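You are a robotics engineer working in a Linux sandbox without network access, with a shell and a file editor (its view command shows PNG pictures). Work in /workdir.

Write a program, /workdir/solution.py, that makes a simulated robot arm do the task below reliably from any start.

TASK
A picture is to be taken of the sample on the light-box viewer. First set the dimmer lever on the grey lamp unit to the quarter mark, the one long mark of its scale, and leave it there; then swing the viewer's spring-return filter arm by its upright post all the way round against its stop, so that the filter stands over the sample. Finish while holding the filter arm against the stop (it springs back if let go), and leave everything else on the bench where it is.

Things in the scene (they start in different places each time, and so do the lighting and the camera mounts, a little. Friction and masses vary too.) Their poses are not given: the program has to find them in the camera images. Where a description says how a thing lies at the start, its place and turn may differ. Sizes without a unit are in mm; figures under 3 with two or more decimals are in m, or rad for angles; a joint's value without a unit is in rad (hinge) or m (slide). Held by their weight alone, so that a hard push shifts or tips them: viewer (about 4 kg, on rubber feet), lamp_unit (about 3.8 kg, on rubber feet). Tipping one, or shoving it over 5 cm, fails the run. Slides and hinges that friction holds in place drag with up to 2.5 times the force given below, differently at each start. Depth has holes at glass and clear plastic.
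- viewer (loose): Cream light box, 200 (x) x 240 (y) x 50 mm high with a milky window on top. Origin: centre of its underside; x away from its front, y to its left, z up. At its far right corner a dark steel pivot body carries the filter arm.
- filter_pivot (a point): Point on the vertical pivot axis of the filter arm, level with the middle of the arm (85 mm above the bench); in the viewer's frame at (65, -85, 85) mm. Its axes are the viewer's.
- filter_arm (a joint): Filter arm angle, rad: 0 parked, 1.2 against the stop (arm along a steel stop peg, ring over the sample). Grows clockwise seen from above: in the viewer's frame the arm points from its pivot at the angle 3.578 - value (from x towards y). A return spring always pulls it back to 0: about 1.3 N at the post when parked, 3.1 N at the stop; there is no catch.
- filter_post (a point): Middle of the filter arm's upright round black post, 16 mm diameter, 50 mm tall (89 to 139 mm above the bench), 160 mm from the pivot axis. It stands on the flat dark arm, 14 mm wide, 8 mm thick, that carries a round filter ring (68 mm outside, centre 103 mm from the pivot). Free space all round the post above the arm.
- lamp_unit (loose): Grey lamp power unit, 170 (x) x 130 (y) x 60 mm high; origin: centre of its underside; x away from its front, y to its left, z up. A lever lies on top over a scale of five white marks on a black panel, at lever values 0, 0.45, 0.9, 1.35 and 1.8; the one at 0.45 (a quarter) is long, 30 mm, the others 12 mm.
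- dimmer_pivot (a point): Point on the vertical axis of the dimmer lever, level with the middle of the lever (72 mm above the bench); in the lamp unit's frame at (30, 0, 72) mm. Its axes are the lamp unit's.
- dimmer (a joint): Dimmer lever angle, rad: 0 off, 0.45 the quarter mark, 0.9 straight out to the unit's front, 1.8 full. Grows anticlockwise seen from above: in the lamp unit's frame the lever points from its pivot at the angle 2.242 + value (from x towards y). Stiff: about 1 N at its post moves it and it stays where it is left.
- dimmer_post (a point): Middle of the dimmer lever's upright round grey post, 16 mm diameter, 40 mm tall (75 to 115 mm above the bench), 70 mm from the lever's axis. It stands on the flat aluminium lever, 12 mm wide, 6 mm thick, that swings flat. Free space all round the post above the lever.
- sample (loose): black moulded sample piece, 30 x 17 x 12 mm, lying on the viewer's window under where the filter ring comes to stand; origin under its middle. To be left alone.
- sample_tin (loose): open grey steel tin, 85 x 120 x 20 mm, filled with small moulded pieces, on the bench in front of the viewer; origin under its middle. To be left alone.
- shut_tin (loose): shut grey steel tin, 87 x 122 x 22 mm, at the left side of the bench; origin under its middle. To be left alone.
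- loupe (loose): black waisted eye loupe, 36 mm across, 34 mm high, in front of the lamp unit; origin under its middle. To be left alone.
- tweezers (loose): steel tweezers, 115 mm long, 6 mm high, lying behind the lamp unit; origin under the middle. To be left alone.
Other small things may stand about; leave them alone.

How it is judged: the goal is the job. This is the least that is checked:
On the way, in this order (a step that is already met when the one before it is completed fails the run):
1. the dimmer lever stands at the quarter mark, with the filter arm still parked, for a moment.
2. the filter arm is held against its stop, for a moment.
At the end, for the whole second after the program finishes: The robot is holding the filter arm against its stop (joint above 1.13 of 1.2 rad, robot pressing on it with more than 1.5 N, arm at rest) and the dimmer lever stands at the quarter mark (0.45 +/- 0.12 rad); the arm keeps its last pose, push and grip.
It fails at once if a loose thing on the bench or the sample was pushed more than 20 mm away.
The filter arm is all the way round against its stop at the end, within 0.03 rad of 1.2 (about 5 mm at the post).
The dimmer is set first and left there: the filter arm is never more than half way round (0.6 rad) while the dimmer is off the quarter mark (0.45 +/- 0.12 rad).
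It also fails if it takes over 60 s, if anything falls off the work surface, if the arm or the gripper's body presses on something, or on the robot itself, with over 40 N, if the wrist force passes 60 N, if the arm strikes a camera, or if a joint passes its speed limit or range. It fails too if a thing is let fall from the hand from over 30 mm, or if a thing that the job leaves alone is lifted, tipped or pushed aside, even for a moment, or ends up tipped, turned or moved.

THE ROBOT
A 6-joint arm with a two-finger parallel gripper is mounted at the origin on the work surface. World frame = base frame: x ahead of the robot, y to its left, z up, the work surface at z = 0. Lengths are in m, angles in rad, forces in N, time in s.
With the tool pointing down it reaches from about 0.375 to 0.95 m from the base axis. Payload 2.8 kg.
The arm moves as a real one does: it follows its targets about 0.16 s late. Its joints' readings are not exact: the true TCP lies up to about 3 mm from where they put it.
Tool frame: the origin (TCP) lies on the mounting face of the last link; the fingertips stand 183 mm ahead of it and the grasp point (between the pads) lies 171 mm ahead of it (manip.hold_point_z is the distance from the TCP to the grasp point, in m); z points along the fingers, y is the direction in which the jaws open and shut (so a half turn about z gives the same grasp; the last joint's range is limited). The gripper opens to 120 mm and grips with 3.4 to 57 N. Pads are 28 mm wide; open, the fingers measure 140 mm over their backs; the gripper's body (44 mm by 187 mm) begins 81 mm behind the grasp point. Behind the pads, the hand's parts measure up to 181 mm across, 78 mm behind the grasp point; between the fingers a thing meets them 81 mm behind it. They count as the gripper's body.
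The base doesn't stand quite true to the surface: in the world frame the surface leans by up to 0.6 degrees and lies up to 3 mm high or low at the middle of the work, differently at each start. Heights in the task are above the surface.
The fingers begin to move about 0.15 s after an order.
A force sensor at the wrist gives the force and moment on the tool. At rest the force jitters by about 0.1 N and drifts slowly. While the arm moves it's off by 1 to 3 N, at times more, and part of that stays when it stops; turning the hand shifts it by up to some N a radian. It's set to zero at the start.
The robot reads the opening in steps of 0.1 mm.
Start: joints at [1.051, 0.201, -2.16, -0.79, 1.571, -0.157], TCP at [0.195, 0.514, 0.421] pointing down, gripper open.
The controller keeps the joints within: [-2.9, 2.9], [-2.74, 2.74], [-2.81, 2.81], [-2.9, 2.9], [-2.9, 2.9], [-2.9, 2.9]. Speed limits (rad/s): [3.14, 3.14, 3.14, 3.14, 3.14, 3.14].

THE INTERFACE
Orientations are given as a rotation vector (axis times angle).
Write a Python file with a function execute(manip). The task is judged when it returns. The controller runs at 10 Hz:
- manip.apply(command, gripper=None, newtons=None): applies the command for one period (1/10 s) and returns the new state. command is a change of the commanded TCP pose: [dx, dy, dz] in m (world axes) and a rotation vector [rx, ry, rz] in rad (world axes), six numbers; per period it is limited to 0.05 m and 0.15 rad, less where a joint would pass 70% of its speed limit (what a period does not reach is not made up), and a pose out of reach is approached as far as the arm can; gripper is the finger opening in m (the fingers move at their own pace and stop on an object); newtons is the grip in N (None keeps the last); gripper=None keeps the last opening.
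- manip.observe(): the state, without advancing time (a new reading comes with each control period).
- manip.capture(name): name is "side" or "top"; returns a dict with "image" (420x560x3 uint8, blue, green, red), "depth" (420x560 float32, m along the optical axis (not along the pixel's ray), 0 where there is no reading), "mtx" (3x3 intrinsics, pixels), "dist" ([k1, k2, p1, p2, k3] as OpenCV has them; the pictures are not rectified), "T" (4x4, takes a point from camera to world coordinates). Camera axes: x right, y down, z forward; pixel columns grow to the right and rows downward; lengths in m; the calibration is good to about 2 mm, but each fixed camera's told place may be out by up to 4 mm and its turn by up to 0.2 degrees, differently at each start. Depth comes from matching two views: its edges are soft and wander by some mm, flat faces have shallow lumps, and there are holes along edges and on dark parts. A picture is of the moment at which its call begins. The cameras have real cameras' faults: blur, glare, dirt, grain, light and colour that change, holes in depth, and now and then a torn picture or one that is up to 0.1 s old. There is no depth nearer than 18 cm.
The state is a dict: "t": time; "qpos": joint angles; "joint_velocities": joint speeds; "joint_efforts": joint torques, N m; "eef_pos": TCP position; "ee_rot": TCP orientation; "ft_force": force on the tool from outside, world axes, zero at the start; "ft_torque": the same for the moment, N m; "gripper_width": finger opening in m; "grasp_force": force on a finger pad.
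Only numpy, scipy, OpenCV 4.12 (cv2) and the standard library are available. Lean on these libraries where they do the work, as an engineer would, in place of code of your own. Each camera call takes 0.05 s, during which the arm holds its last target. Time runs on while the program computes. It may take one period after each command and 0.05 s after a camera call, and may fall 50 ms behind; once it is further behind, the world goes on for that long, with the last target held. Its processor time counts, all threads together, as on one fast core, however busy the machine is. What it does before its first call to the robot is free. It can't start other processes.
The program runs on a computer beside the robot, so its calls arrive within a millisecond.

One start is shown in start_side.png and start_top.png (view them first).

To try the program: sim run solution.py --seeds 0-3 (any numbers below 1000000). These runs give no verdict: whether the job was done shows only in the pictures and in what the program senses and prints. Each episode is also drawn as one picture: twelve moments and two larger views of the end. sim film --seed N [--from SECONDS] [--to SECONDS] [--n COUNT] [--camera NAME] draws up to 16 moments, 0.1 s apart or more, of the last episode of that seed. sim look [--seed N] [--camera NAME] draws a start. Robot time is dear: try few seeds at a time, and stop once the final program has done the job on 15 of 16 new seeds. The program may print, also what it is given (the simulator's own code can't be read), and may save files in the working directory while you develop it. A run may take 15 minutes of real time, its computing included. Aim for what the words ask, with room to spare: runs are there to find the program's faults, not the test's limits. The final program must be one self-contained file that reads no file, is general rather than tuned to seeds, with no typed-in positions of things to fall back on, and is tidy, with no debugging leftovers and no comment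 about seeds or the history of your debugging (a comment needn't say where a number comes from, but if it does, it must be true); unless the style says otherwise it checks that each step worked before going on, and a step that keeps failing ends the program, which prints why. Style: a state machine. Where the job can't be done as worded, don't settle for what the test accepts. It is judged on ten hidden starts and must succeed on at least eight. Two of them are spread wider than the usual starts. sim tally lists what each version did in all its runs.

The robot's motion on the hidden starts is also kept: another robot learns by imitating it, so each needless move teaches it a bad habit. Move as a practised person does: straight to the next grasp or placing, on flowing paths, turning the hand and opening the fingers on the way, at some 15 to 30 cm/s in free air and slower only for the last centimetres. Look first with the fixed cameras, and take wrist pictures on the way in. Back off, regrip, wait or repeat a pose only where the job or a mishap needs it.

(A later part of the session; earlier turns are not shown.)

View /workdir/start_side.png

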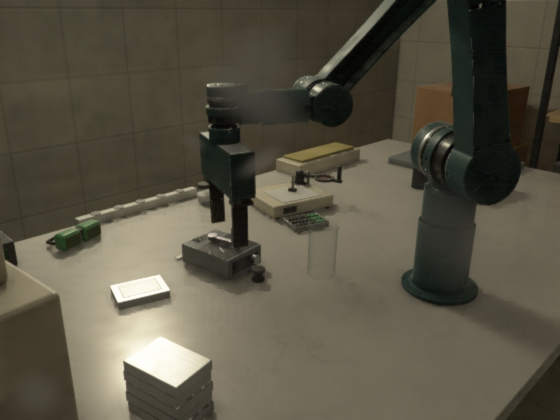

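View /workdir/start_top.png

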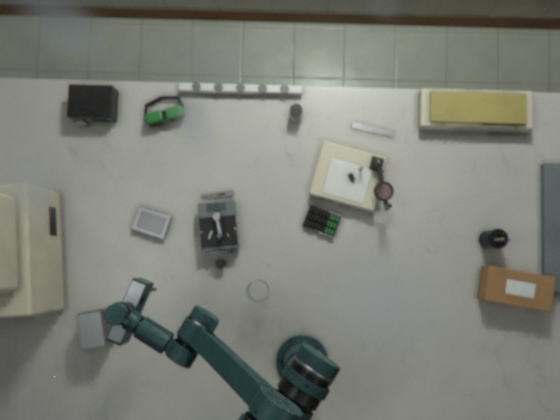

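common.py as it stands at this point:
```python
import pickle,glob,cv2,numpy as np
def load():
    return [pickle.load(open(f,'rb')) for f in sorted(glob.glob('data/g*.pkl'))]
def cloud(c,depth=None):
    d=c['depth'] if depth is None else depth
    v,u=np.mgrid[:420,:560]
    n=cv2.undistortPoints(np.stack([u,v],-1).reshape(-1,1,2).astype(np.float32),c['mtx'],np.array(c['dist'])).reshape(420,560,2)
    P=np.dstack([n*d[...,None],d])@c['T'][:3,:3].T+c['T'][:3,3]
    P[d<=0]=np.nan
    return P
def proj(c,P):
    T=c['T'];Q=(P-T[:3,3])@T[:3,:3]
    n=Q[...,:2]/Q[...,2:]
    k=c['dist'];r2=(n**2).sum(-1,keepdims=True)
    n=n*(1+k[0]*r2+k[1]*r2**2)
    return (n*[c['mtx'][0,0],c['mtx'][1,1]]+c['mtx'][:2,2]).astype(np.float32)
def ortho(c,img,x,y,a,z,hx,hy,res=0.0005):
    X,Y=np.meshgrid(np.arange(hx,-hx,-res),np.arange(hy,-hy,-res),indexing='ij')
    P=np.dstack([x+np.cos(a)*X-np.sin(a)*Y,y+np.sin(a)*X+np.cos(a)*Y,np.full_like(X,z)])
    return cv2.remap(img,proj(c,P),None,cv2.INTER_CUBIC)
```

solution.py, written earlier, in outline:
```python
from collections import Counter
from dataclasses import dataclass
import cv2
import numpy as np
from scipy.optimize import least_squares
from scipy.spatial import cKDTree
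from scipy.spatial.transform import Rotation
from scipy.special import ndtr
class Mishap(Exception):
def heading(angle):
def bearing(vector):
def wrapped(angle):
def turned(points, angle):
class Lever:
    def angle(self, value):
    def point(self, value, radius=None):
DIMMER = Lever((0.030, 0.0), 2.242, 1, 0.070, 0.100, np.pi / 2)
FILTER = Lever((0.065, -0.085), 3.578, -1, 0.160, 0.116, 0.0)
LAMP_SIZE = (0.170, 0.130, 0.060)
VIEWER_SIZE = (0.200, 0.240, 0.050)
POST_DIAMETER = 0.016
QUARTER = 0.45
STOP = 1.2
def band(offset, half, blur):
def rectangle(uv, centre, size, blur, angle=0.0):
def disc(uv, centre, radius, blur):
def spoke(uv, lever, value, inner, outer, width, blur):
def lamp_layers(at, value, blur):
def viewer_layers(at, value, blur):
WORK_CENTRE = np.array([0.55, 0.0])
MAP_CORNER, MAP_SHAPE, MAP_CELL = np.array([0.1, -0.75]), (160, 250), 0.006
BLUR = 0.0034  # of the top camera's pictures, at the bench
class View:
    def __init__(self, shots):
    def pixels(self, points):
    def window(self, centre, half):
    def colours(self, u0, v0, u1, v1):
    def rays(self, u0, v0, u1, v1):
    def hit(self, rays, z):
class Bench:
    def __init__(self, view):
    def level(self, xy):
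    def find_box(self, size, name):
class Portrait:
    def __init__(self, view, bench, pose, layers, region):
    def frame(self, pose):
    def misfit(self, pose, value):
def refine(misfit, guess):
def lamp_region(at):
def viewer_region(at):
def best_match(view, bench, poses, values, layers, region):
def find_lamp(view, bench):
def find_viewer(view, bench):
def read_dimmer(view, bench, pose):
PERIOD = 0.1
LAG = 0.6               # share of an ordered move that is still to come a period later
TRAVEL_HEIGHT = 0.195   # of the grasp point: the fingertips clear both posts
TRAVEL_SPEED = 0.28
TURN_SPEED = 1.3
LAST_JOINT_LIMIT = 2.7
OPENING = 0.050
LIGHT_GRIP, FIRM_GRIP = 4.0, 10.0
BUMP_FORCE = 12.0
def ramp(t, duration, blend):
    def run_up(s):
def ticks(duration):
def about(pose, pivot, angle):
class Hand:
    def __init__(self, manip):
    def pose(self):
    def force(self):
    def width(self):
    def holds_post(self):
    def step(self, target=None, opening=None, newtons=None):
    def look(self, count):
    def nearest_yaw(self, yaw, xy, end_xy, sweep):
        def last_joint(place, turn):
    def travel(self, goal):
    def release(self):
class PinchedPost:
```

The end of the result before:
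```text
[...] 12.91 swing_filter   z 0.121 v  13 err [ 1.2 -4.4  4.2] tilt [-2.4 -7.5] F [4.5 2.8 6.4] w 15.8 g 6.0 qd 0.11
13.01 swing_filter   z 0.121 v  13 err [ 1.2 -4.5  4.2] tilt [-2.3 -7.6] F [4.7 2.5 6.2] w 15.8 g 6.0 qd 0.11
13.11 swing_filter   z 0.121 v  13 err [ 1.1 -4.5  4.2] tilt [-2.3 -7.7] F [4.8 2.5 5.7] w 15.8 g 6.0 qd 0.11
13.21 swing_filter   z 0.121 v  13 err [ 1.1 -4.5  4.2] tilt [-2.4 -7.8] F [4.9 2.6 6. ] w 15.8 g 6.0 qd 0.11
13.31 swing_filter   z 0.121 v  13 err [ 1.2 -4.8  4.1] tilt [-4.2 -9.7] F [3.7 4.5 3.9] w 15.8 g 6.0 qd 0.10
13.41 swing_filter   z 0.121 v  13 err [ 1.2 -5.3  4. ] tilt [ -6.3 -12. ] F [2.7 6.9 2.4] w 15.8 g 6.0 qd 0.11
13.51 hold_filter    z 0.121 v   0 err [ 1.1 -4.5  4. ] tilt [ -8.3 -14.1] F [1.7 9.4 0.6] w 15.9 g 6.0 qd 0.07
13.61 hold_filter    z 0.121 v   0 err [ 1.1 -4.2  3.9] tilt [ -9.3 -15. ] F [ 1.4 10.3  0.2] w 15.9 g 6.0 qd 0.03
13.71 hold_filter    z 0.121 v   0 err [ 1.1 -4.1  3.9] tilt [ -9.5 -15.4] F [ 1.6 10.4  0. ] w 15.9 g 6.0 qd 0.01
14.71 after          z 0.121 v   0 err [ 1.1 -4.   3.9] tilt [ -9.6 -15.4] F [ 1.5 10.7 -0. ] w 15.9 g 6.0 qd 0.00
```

```bash
cd /workdir; cat > ba.py <<'E'
from common import ortho
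from solution import *
import pickle,glob,sys
np.set_printoptions(precision=1,suppress=True,linewidth=200)
rows=[]
for f in sorted(glob.glob('data/r*.pkl'))[-int(sys.argv[1]):]:
    o=pickle.load(open(f,'rb'));s0=[c for t,c in o['shots'] if t=='survey'][-5:];v0=View(s0);v1=View(o['end']);b=Bench(v0)
    p=Portrait(v1,b,o['lamp'],lamp_layers,lamp_region);q,u=refine(lambda q:p.misfit(q[:3],q[3]),[*o['lamp'],.45])
    print('lamp moved',(q[:3]-o['lamp'])*1000,round(q[3],3),round(u,2))
    row=[]
    for pose,z,a in((o['lamp'],.06,(.11,.1,.0007)),(o['viewer'],.05,(.157,.18,.001))):
        I=[ortho(s0[0],np.median(v.images,0).astype(np.float32),*pose,z,*a)[:314] for v in(v0,v1)]
        I=[np.clip(i/np.percentile(i,90)*220,0,255).astype(np.uint8) for i in I]
        row+=[I[1],np.dstack([I[0][...,1],I[0][...,1],I[1][...,1]])]
    rows.append(np.hstack(row))
cv2.imwrite('pics/a.png',np.vstack(rows))
E
python3 ba.py 1
```

View /workdir/pics/a.png

```text
lamp moved [-0.1 -0.  -2.5] 0.508 0.2
```

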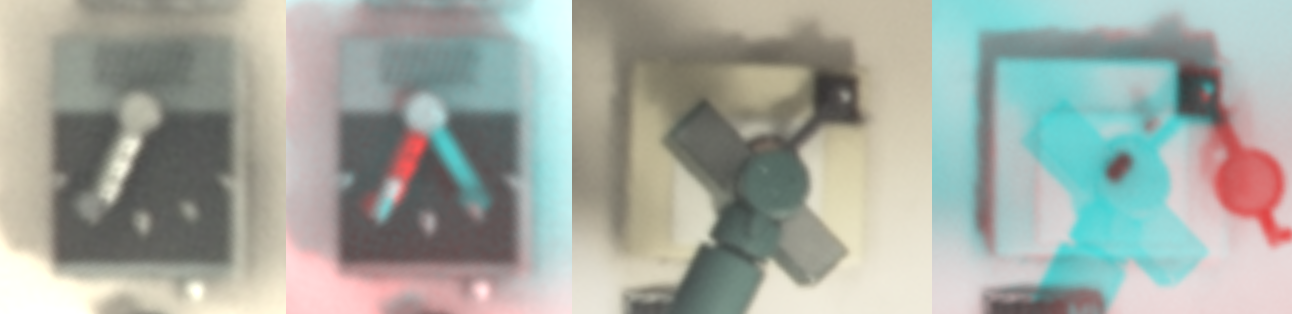

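```bash
cd /workdir; sim run dbg.py --seeds 0,1,3,8,10 2>&1 | grep -v drawn; cat > an.py <<'E'
from solution import *
import pickle,glob,sys
np.set_printoptions(precision=1,suppress=True,linewidth=220)
for f in sorted(glob.glob('data/r*.pkl'))[-int(sys.argv[1]):]:
    o=pickle.load(open(f,'rb'));b=Bench(View([c for t,c in o['shots'] if t=='survey'][-5:]))
    fin=read_dimmer(View(o['end']),b,o['lamp']);L=o['lamp'];P=L[:2]+turned(np.array(DIMMER.pivot),L[2])+o['offset']
    print('---',round(o['dimmer'],3),round(fin,3),o['offset']*1000)
    for t,c,g,s in o['log']:
        if 'dimmer' in t and 'reach' not in t:
            M=Rotation.from_rotvec(s['ee_rot']).as_matrix();gp=s['eef_pos']+M[:,2]*.1712
            y=M[:2,1]*np.sign(M[:2,1]@(gp[:2]-P));a=bearing(y);tt=heading(a+np.pi/2)
            print(t[:4],'val %.3f'%wrapped(a-L[2]-DIMMER.zero),'rad %.1f tan %.1f z %.1f'%(((gp[:2]-P)@y-.07)*1000,(gp[:2]-P)@tt*1000,gp[2]*1000),'F',np.array([s['ft_force'][:2]@y,s['ft_force'][:2]@tt,s['ft_force'][2]]),'w %.1f'%(s['gripper_width']*1000),'Tz %.3f'%s['ft_torque'][2])
E
python3 an.py 6
```

```text
seed 0: ran (15.88 s, 0.58 s of it while the program computed)
  peaks (forces smoothed over 0.04 s; joint_speed as a share of its limit): {'wrist_N': 23.68, 'joint_speed': 0.47}
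  printed:
    Done: the dimmer is at the quarter mark and the filter arm is held against its stop.
    RES T 13.2 dimmer 1.70 -> 0.465 0.465 offset [2.4 1.1] ordered 1.260 press 8.1 filter seen 1.226 viewer moved [-0.5 -0.1 -1.3] w 15.9 lamp [0.53, 0.38, 0.55] viewer [0.55, -0.11, -0.56]
seed 1: ran (15.88 s, 0.58 s of it while the program computed)
  peaks (forces smoothed over 0.04 s; joint_speed as a share of its limit): {'wrist_N': 17.11, 'joint_speed': 0.44}
  printed:
    Done: the dimmer is at the quarter mark and the filter arm is held against its stop.
    RES T 13.2 dimmer 1.01 -> 0.45 0.452 offset [ 4.6 -6.4] ordered 1.211 press 6.7 filter seen 1.220 viewer moved [ -1.3   0.2 -12.3] w 15.8 lamp [0.6, -0.16, -0.54] viewer [0.66, 0.15, -0.17]
seed 3: ran (16.72 s, 0.62 s of it while the program computed)
  peaks (forces smoothed over 0.04 s; joint_speed as a share of its limit): {'wrist_N': 26.45, 'joint_speed': 0.47}
  printed:
    Done: the dimmer is at the quarter mark and the filter arm is held against its stop.
    RES T 14.0 dimmer 1.06 -> 0.455 0.457 offset [3.3 3.3] ordered 1.236 press 7.4 filter seen 1.203 viewer moved [-0.6 -0.   0.9] w 15.9 lamp [0.56, -0.28, -0.18] viewer [0.47, 0.33, 0.19]
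seed 8: ran (15.82 s, 0.62 s of it while the program computed)
  peaks (forces smoothed over 0.04 s; joint_speed as a share of its limit): {'wrist_N': 25.64, 'joint_speed': 0.45}
  printed:
    Done: the dimmer is at the quarter mark and the filter arm is held against its stop.
    RES T 13.1 dimmer 1.36 -> 0.48 0.48 offset [4.  2.6] ordered 1.268 press 5.1 filter seen 1.216 viewer moved [-2.1  0.9  1.6] w 15.8 lamp [0.62, 0.18, -0.18] viewer [0.58, -0.08, 0.4]
seed 10: ran (16.17 s, 0.57 s of it while the program computed)
  peaks (forces smoothed over 0.04 s; joint_speed as a share of its limit): {'wrist_N': 24.48, 'joint_speed': 0.47}
  printed:
    Done: the dimmer is at the quarter mark and the filter arm is held against its stop.
    RES T 13.5 dimmer 1.70 -> 0.496 0.496 offset [ 7.9 -3. ] ordered 1.252 press 8.4 filter seen 1.211 viewer moved [ -3.2   3.9 -16.5] w 15.9 lamp [0.62, 0.19, 0.26] viewer [0.55, -0.25, -0.18]
5 run
--- 1.461 0.509 [8.2 1.7]
grip val 1.461 rad 5.6 tan -1.6 z 106.5 F [-0.4  0.2  0.1] w 50.1 Tz -0.010
grip val 1.461 rad 5.9 tan -1.4 z 105.4 F [-0.8  0.2 -0.1] w 43.8 Tz -0.002
grip val 1.461 rad 5.1 tan -0.9 z 105.1 F [-9.  -1.9 -7.4] w 25.5 Tz 0.020
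grip val 1.460 rad 4.7 tan -0.4 z 104.9 F [-8.9 -1.  -3.2] w 24.6 Tz 0.015
grip val 1.460 rad 1.8 tan -0.2 z 104.9 F [-8.5 -1.6 -1.8] w 18.9 Tz 0.025
grip val 1.460 rad 0.2 tan -0.2 z 104.7 F [-0.   1.1  4.9] w 15.8 Tz 0.010
grip val 1.460 rad 0.1 tan -0.5 z 104.6 F [4.2 2.  9.6] w 15.6 Tz -0.046
turn val 1.460 rad 0.1 tan -0.6 z 104.6 F [ 5.2  2.3 10.6] w 15.6 Tz -0.040
turn val 1.435 rad 0.0 tan 0.4 z 104.6 F [ 6.9  0.4 11.8] w 15.6 Tz 0.046
turn val 1.379 rad -0.1 tan 1.7 z 104.3 F [14.1  2.5 17.5] w 15.6 Tz 0.024
turn val 1.294 rad -0.2 tan 1.2 z 104.2 F [15.2  3.5 17.2] w 15.6 Tz -0.005
turn val 1.184 rad -0.1 tan 0.4 z 104.2 F [15.2  1.9 16. ] w 15.8 Tz -0.013
turn val 1.061 rad -0.1 tan -0.3 z 104.3 F [12.3  2.  14.8] w 15.8 Tz -0.023
turn val 0.933 rad -0.1 tan -0.6 z 104.3 F [12.9  2.5 13.9] w 15.6 Tz -0.029
turn val 0.804 rad -0.1 tan -0.7 z 104.4 F [11.5  3.8 11.5] w 15.6 Tz -0.046
turn val 0.680 rad -0.0 tan -0.9 z 104.5 F [10.   3.1 10.8] w 15.6 Tz -0.062
turn val 0.586 rad 0.0 tan -1.1 z 104.5 F [9.2 2.3 9.2] w 15.6 Tz -0.052
turn val 0.530 rad 0.0 tan -1.1 z 104.5 F [7.6 2.5 9.7] w 15.6 Tz -0.055
turn val 0.503 rad 0.0 tan -0.9 z 104.5 F [6.8 2.4 8.6] w 15.6 Tz -0.047
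turn val 0.493 rad 0.0 tan -0.8 z 104.5 F [7.1 2.6 8.9] w 15.6 Tz -0.022
turn val 0.488 rad 0.0 tan -0.8 z 104.5 F [7.  2.3 8.6] w 15.6 Tz -0.022
turn val 0.483 rad 0.0 tan -0.7 z 104.5 F [6.7 2.5 8.8] w 15.6 Tz -0.013
turn val 0.477 rad 0.0 tan -0.7 z 104.5 F [6.9 2.5 8.3] w 15.6 Tz -0.014
turn val 0.471 rad 0.0 tan -0.7 z 104.5 F [6.9 2.6 8.3] w 15.6 Tz -0.020
turn val 0.466 rad 0.0 tan -0.8 z 104.5 F [6.7 2.4 8.6] w 15.6 Tz -0.011
turn val 0.462 rad 0.0 tan -0.7 z 104.5 F [6.7 2.2 8.4] w 15.6 Tz -0.021
turn val 0.460 rad -2.1 tan 0.1 z 103.6 F [-1.4  0.7  0.7] w 21.9 Tz 0.010
--- 1.356 0.48 [4.  2.6]
grip val 1.357 rad 1.8 tan -0.1 z 108.4 F [-2.7  1.   0.3] w 50.1 Tz 0.044
grip val 1.357 rad 1.9 tan 0.0 z 107.8 F [-2.6  1.1  0.4] w 43.8 Tz 0.044
grip val 1.356 rad 2.1 tan 0.0 z 107.4 F [-9.1  1.  -4.4] w 20.6 Tz -0.016
grip val 1.357 rad 1.4 tan -0.0 z 107.5 F [-9.8  0.9 -4.1] w 18.3 Tz 0.018
grip val 1.357 rad 0.4 tan -0.0 z 107.3 F [-9.8  0.9 -0.8] w 16.1 Tz 0.021
grip val 1.357 rad 0.1 tan 0.1 z 107.1 F [ 0.3 -0.4  7.9] w 15.6 Tz 0.035
turn val 1.356 rad 0.0 tan 0.2 z 107.1 F [ 3.3 -1.   9.6] w 15.6 Tz 0.075
turn val 1.330 rad 0.0 tan 2.1 z 107.1 F [ 4.2 -0.  10.7] w 15.6 Tz 0.149
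turn val 1.273 rad -0.0 tan 5.1 z 106.9 F [ 9.1  2.  14.1] w 15.6 Tz 0.138
turn val 1.188 rad 0.0 tan 5.3 z 106.8 F [14.2  3.  19.2] w 15.6 Tz 0.100
turn val 1.076 rad -0.3 tan 4.6 z 106.8 F [12.6  2.7 16.6] w 15.6 Tz 0.035
turn val 0.954 rad -0.5 tan 3.7 z 106.8 F [13.3  2.4 19.3] w 15.6 Tz 0.043
turn val 0.827 rad -0.4 tan 2.5 z 106.8 F [15.3  1.6 17.2] w 15.6 Tz 0.035
turn val 0.701 rad -0.5 tan 1.5 z 106.8 F [14.9  2.2 16.4] w 15.6 Tz 0.013
turn val 0.593 rad -0.2 tan 0.5 z 106.8 F [12.8  2.2 14.4] w 15.6 Tz -0.004
turn val 0.522 rad -0.0 tan 0.2 z 106.9 F [12.9  1.  12.9] w 15.6 Tz -0.016
turn val 0.488 rad 0.1 tan 0.2 z 106.9 F [12.5  1.9 12.4] w 15.6 Tz -0.003
turn val 0.477 rad 0.1 tan 0.4 z 106.9 F [11.6  1.2 12.4] w 15.6 Tz -0.001
turn val 0.474 rad 0.1 tan 0.5 z 106.9 F [11.2  0.7 12.2] w 15.6 Tz 0.021
turn val 0.472 rad 0.2 tan 0.6 z 106.9 F [11.   0.8 11.5] w 15.6 Tz 0.034
turn val 0.468 rad 0.2 tan 0.9 z 106.9 F [10.   0.7 10.7] w 15.6 Tz 0.057
turn val 0.462 rad 0.2 tan 0.9 z 106.9 F [10.   0.9 10.3] w 15.6 Tz 0.057
turn val 0.455 rad 0.2 tan 0.8 z 106.9 F [10.2  0.7 11.1] w 15.6 Tz 0.039
turn val 0.449 rad 0.2 tan 0.8 z 106.9 F [10.2  1.5 11. ] w 15.6 Tz 0.039
turn val 0.445 rad -1.6 tan 2.4 z 106.2 F [-0.4 -0.2  0.4] w 21.9 Tz -0.012
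--- 1.013 0.452 [ 4.6 -6.4]
grip val 1.013 rad 4.7 tan -6.2 z 106.3 F [ 0.1 -0.1  0.1] w 50.1 Tz 0.008
grip val 1.013 rad 5.1 tan -6.2 z 105.5 F [ 0.1 -0.2  0.5] w 43.8 Tz 0.001
grip val 1.013 rad 4.6 tan -6.3 z 105.2 F [-8.4 -0.1 -7.4] w 25.3 Tz 0.058
grip val 1.013 rad 4.5 tan -6.3 z 105.1 F [-8.2  0.1 -4.1] w 24.9 Tz 0.048
grip val 1.013 rad 2.4 tan -6.3 z 105.0 F [-8.5 -0.5 -2.3] w 20.7 Tz 0.053
grip val 1.013 rad 0.2 tan -6.3 z 105.1 F [-7.7 -0.7 -4.2] w 16.4 Tz 0.068
grip val 1.013 rad 0.1 tan -6.3 z 104.9 F [-4.  -0.2  0. ] w 15.6 Tz 0.030
turn val 1.013 rad 0.0 tan -6.2 z 104.9 F [-1.7  0.1  3.5] w 15.6 Tz 0.032
turn val 0.986 rad -0.1 tan -4.7 z 104.8 F [ 2.4 -0.6  8.3] w 15.6 Tz 0.104
turn val 0.929 rad -0.2 tan -2.4 z 104.6 F [ 4.4 -0.   9.9] w 15.6 Tz 0.094
turn val 0.843 rad -0.2 tan -2.2 z 104.6 F [ 6.   0.5 10.3] w 15.6 Tz 0.088
turn val 0.732 rad -0.2 tan -2.4 z 104.6 F [ 6.3  1.5 11.3] w 15.6 Tz 0.049
turn val 0.615 rad -0.1 tan -2.9 z 104.5 F [ 7.7  2.5 11.8] w 15.6 Tz -0.018
turn val 0.520 rad -0.1 tan -3.4 z 104.5 F [ 7.7  3.9 13.5] w 15.6 Tz -0.087
turn val 0.464 rad -0.1 tan -3.7 z 104.4 F [ 8.3  3.2 12.1] w 15.6 Tz -0.096
turn val 0.439 rad -0.1 tan -3.7 z 104.4 F [ 8.5  3.8 12.1] w 15.6 Tz -0.084
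turn val 0.433 rad -0.0 tan -3.6 z 104.4 F [ 8.7  4.  12. ] w 15.6 Tz -0.081
turn val 0.433 rad -0.0 tan -3.6 z 104.4 F [ 8.4  3.6 12.2] w 15.6 Tz -0.076
turn val 0.433 rad -0.0 tan -3.6 z 104.4 F [ 8.4  4.1 11.9] w 15.6 Tz -0.085
turn val 0.430 rad -0.1 tan -3.4 z 104.5 F [ 7.9  3.6 11.8] w 15.6 Tz -0.059
turn val 0.426 rad -0.1 tan -3.3 z 104.5 F [ 8.2  3.9 11.5] w 15.6 Tz -0.053
turn val 0.421 rad -0.0 tan -3.4 z 104.5 F [ 7.7  3.6 10.4] w 15.6 Tz -0.046
turn val 0.417 rad -0.1 tan -3.5 z 104.4 F [ 8.3  3.8 11.9] w 15.6 Tz -0.078
turn val 0.415 rad -0.4 tan -2.5 z 103.3 F [ 0.8  0.3 -0. ] w 21.9 Tz 0.001
--- 1.697 0.465 [2.4 1.1]
grip val 1.698 rad 0.1 tan -0.7 z 105.0 F [4.  5.  0.2] w 50.1 Tz -0.050
grip val 1.698 rad 0.4 tan -1.0 z 104.5 F [4.1 4.8 0.4] w 43.8 Tz -0.051
grip val 1.697 rad 0.7 tan -1.3 z 103.9 F [3.9 4.6 0.1] w 19.1 Tz -0.050
grip val 1.698 rad 0.0 tan -1.7 z 103.8 F [1.4 3.9 0. ] w 15.8 Tz -0.024
grip val 1.698 rad -0.0 tan -1.7 z 103.9 F [1.5 3.8 0.6] w 15.6 Tz -0.038
turn val 1.694 rad 0.0 tan -1.6 z 103.8 F [0.3 5.3 0.4] w 15.6 Tz -0.000
turn val 1.668 rad 0.0 tan -0.4 z 103.7 F [0.3 4.4 3.6] w 15.6 Tz 0.095
turn val 1.612 rad 0.0 tan 2.0 z 103.6 F [-1.3  4.8  6.5] w 15.6 Tz 0.072
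turn val 1.525 rad -0.1 tan 4.2 z 103.2 F [ 1.9  6.2 14. ] w 15.6 Tz 0.056
turn val 1.413 rad -0.3 tan 5.1 z 103.2 F [ 4.6  6.8 15.2] w 15.6 Tz 0.043
turn val 1.289 rad -0.4 tan 5.8 z 103.1 F [ 7.2  8.4 17.6] w 15.6 Tz -0.033
turn val 1.160 rad -0.6 tan 6.8 z 102.7 F [11.2 10.1 19.1] w 15.6 Tz -0.076
turn val 1.030 rad -0.6 tan 6.6 z 101.7 F [12.1 10.2 19. ] w 15.8 Tz -0.110
turn val 0.901 rad -0.7 tan 6.1 z 101.1 F [14.1 11.2 19.3] w 15.8 Tz -0.125
turn val 0.771 rad -0.4 tan 5.2 z 101.0 F [ 7.1 11.6 12.9] w 15.6 Tz -0.146
turn val 0.644 rad -0.3 tan 5.1 z 101.4 F [ 3.6 12.3  3.9] w 15.6 Tz -0.154
turn val 0.535 rad -0.3 tan 4.9 z 101.4 F [ 5.  12.9  4.8] w 15.6 Tz -0.192
turn val 0.461 rad -0.3 tan 4.4 z 101.5 F [ 5.5 12.1  6.4] w 15.6 Tz -0.172
turn val 0.420 rad -0.2 tan 4.2 z 101.4 F [ 6.1 12.5  7. ] w 15.6 Tz -0.194
turn val 0.403 rad -0.2 tan 4.3 z 101.5 F [ 6.6 12.5  6.5] w 15.6 Tz -0.191
turn val 0.397 rad -0.2 tan 4.4 z 101.4 F [ 6.1 12.9  6.9] w 15.6 Tz -0.181
turn val 0.393 rad -0.2 tan 4.4 z 101.5 F [ 5.6 11.9  7.2] w 15.6 Tz -0.176
turn val 0.389 rad -0.2 tan 4.4 z 101.5 F [ 5.9 12.3  7. ] w 15.6 Tz -0.173
turn val 0.383 rad -0.2 tan 4.4 z 101.4 F [ 5.8 12.3  7.4] w 15.6 Tz -0.176
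turn val 0.378 rad -0.2 tan 4.4 z 101.4 F [ 6.3 12.2  7.3] w 15.6 Tz -0.181
turn val 0.373 rad -0.2 tan 4.3 z 101.5 F [ 5.8 12.5  7.1] w 15.6 Tz -0.184
turn val 0.372 rad -0.7 tan 4.2 z 101.3 F [-0.2  8.9 -0.4] w 21.9 Tz -0.079
--- 1.064 0.457 [3.3 3.3]
grip val 1.064 rad 1.0 tan 4.3 z 104.6 F [ 0.3 -0.2 -0.9] w 50.1 Tz 0.006
grip val 1.064 rad 1.5 tan 4.0 z 103.1 F [ 0.2  0.2 -0.5] w 43.8 Tz 0.006
grip val 1.064 rad 1.8 tan 3.6 z 102.4 F [-4.7  6.4 -8. ] w 19.4 Tz -0.042
grip val 1.064 rad 0.8 tan 3.1 z 102.4 F [-7.1  0.3 -4.1] w 17.4 Tz -0.034
grip val 1.064 rad 0.3 tan 3.2 z 102.3 F [-8.1  0.3 -0.2] w 16.4 Tz -0.036
grip val 1.064 rad 0.1 tan 3.1 z 102.2 F [-7.5 -0.7  2. ] w 15.6 Tz -0.043
turn val 1.062 rad 0.0 tan 3.4 z 102.2 F [-5.6 -2.1  2.6] w 15.6 Tz -0.010
turn val 1.037 rad 0.0 tan 5.0 z 102.2 F [-4.7 -2.5  3.7] w 15.6 Tz 0.123
turn val 0.981 rad -0.3 tan 8.2 z 102.1 F [1.4 1.  6.3] w 15.6 Tz 0.142
turn val 0.894 rad -0.5 tan 10.7 z 101.8 F [ 9.3  3.3 15.4] w 15.6 Tz 0.120
turn val 0.781 rad -0.8 tan 12.3 z 100.8 F [13.2  5.1 18.1] w 15.8 Tz 0.043
turn val 0.658 rad -0.7 tan 11.2 z 99.1 F [16.1  3.7 20. ] w 15.8 Tz 0.042
turn val 0.538 rad -0.5 tan 9.9 z 98.3 F [14.8  4.8 16.6] w 15.8 Tz 0.023
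turn val 0.451 rad -0.3 tan 8.8 z 97.9 F [13.   3.6 15.8] w 15.8 Tz -0.010
turn val 0.404 rad -0.2 tan 8.6 z 98.0 F [10.6  3.8 13.3] w 15.8 Tz -0.034
turn val 0.390 rad -0.1 tan 8.7 z 98.0 F [ 9.5  3.7 12.8] w 15.8 Tz -0.030
turn val 0.389 rad -0.1 tan 8.7 z 98.0 F [ 9.7  4.  12.9] w 15.8 Tz -0.021
turn val 0.389 rad -0.2 tan 8.7 z 98.1 F [ 9.7  3.9 12.6] w 15.8 Tz -0.032
turn val 0.390 rad -0.1 tan 8.7 z 98.0 F [ 9.5  4.1 12.8] w 15.8 Tz -0.025
turn val 0.390 rad -0.2 tan 8.6 z 98.0 F [ 9.6  4.2 12.8] w 15.8 Tz -0.027
turn val 0.387 rad -0.2 tan 8.9 z 98.0 F [ 9.7  4.  12.7] w 15.8 Tz -0.013
turn val 0.382 rad -0.2 tan 9.1 z 98.0 F [ 9.9  4.1 13.2] w 15.8 Tz 0.012
turn val 0.378 rad -0.2 tan 8.9 z 98.1 F [ 8.9  3.6 12. ] w 15.8 Tz -0.005
turn val 0.374 rad -0.1 tan 8.9 z 98.1 F [ 8.3  3.8 11.8] w 15.8 Tz -0.007
turn val 0.372 rad -0.2 tan 8.1 z 97.5 F [-1.8  0.6 -0.1] w 21.9 Tz -0.007
--- 1.695 0.496 [ 7.9 -3. ]
grip val 1.696 rad -2.0 tan -7.6 z 106.8 F [1.2 1.5 0.1] w 50.1 Tz -0.060
grip val 1.696 rad -1.7 tan -7.7 z 105.9 F [0.6 1.4 0.3] w 43.8 Tz -0.064
grip val 1.695 rad -1.4 tan -8.0 z 105.2 F [ 0.3  1.1 -0.1] w 19.1 Tz -0.070
grip val 1.694 rad 0.1 tan -7.0 z 105.1 F [5.1 1.5 3.6] w 15.8 Tz -0.089
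grip val 1.694 rad 0.1 tan -7.0 z 105.0 F [5.7 0.5 5. ] w 15.6 Tz -0.085
turn val 1.694 rad 0.1 tan -6.9 z 105.1 F [6.3 0.3 5.3] w 15.6 Tz -0.073
turn val 1.668 rad 0.1 tan -5.6 z 105.0 F [5.  1.4 5.3] w 15.6 Tz 0.003
turn val 1.613 rad 0.0 tan -3.6 z 104.8 F [3.4 2.3 9.2] w 15.6 Tz 0.049
turn val 1.526 rad -0.1 tan -1.7 z 104.5 F [ 4.6  3.  14.5] w 15.6 Tz 0.002
turn val 1.414 rad -0.2 tan -1.2 z 104.5 F [ 6.4  3.2 17.1] w 15.6 Tz -0.064
turn val 1.289 rad -0.4 tan -0.8 z 104.3 F [ 9.6  3.3 18.6] w 15.6 Tz -0.151
turn val 1.161 rad -0.4 tan -1.3 z 103.1 F [12.9  4.9 17.9] w 15.6 Tz -0.150
turn val 1.032 rad -0.4 tan -2.2 z 101.9 F [15.2  5.8 16.9] w 15.6 Tz -0.183
turn val 0.903 rad -0.3 tan -3.6 z 101.8 F [14.4  3.7 15.7] w 15.6 Tz -0.180
turn val 0.774 rad -0.1 tan -4.6 z 102.1 F [4.2 4.3 6.2] w 15.6 Tz -0.143
turn val 0.650 rad -0.1 tan -5.0 z 102.3 F [ 1.5  2.6 -0.3] w 15.6 Tz -0.122
turn val 0.556 rad 0.0 tan -5.5 z 102.3 F [2.4 2.2 1.3] w 15.6 Tz -0.138
turn val 0.500 rad 0.0 tan -5.6 z 102.3 F [2.6 2.7 1.9] w 15.6 Tz -0.144
turn val 0.473 rad 0.0 tan -5.5 z 102.3 F [1.9 3.2 1.6] w 15.6 Tz -0.137
turn val 0.464 rad 0.1 tan -6.6 z 102.4 F [ 2.3  3.1 -0.8] w 15.6 Tz -0.135
turn val 0.462 rad 0.1 tan -7.9 z 102.5 F [ 1.3  2.4 -3.6] w 15.6 Tz -0.118
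turn val 0.463 rad 0.2 tan -8.7 z 102.6 F [ 0.7  2.8 -5.5] w 15.6 Tz -0.101
turn val 0.465 rad -0.8 tan -11.1 z 104.3 F [ 0.3  1.  -0.5] w 21.9 Tz -0.011
```

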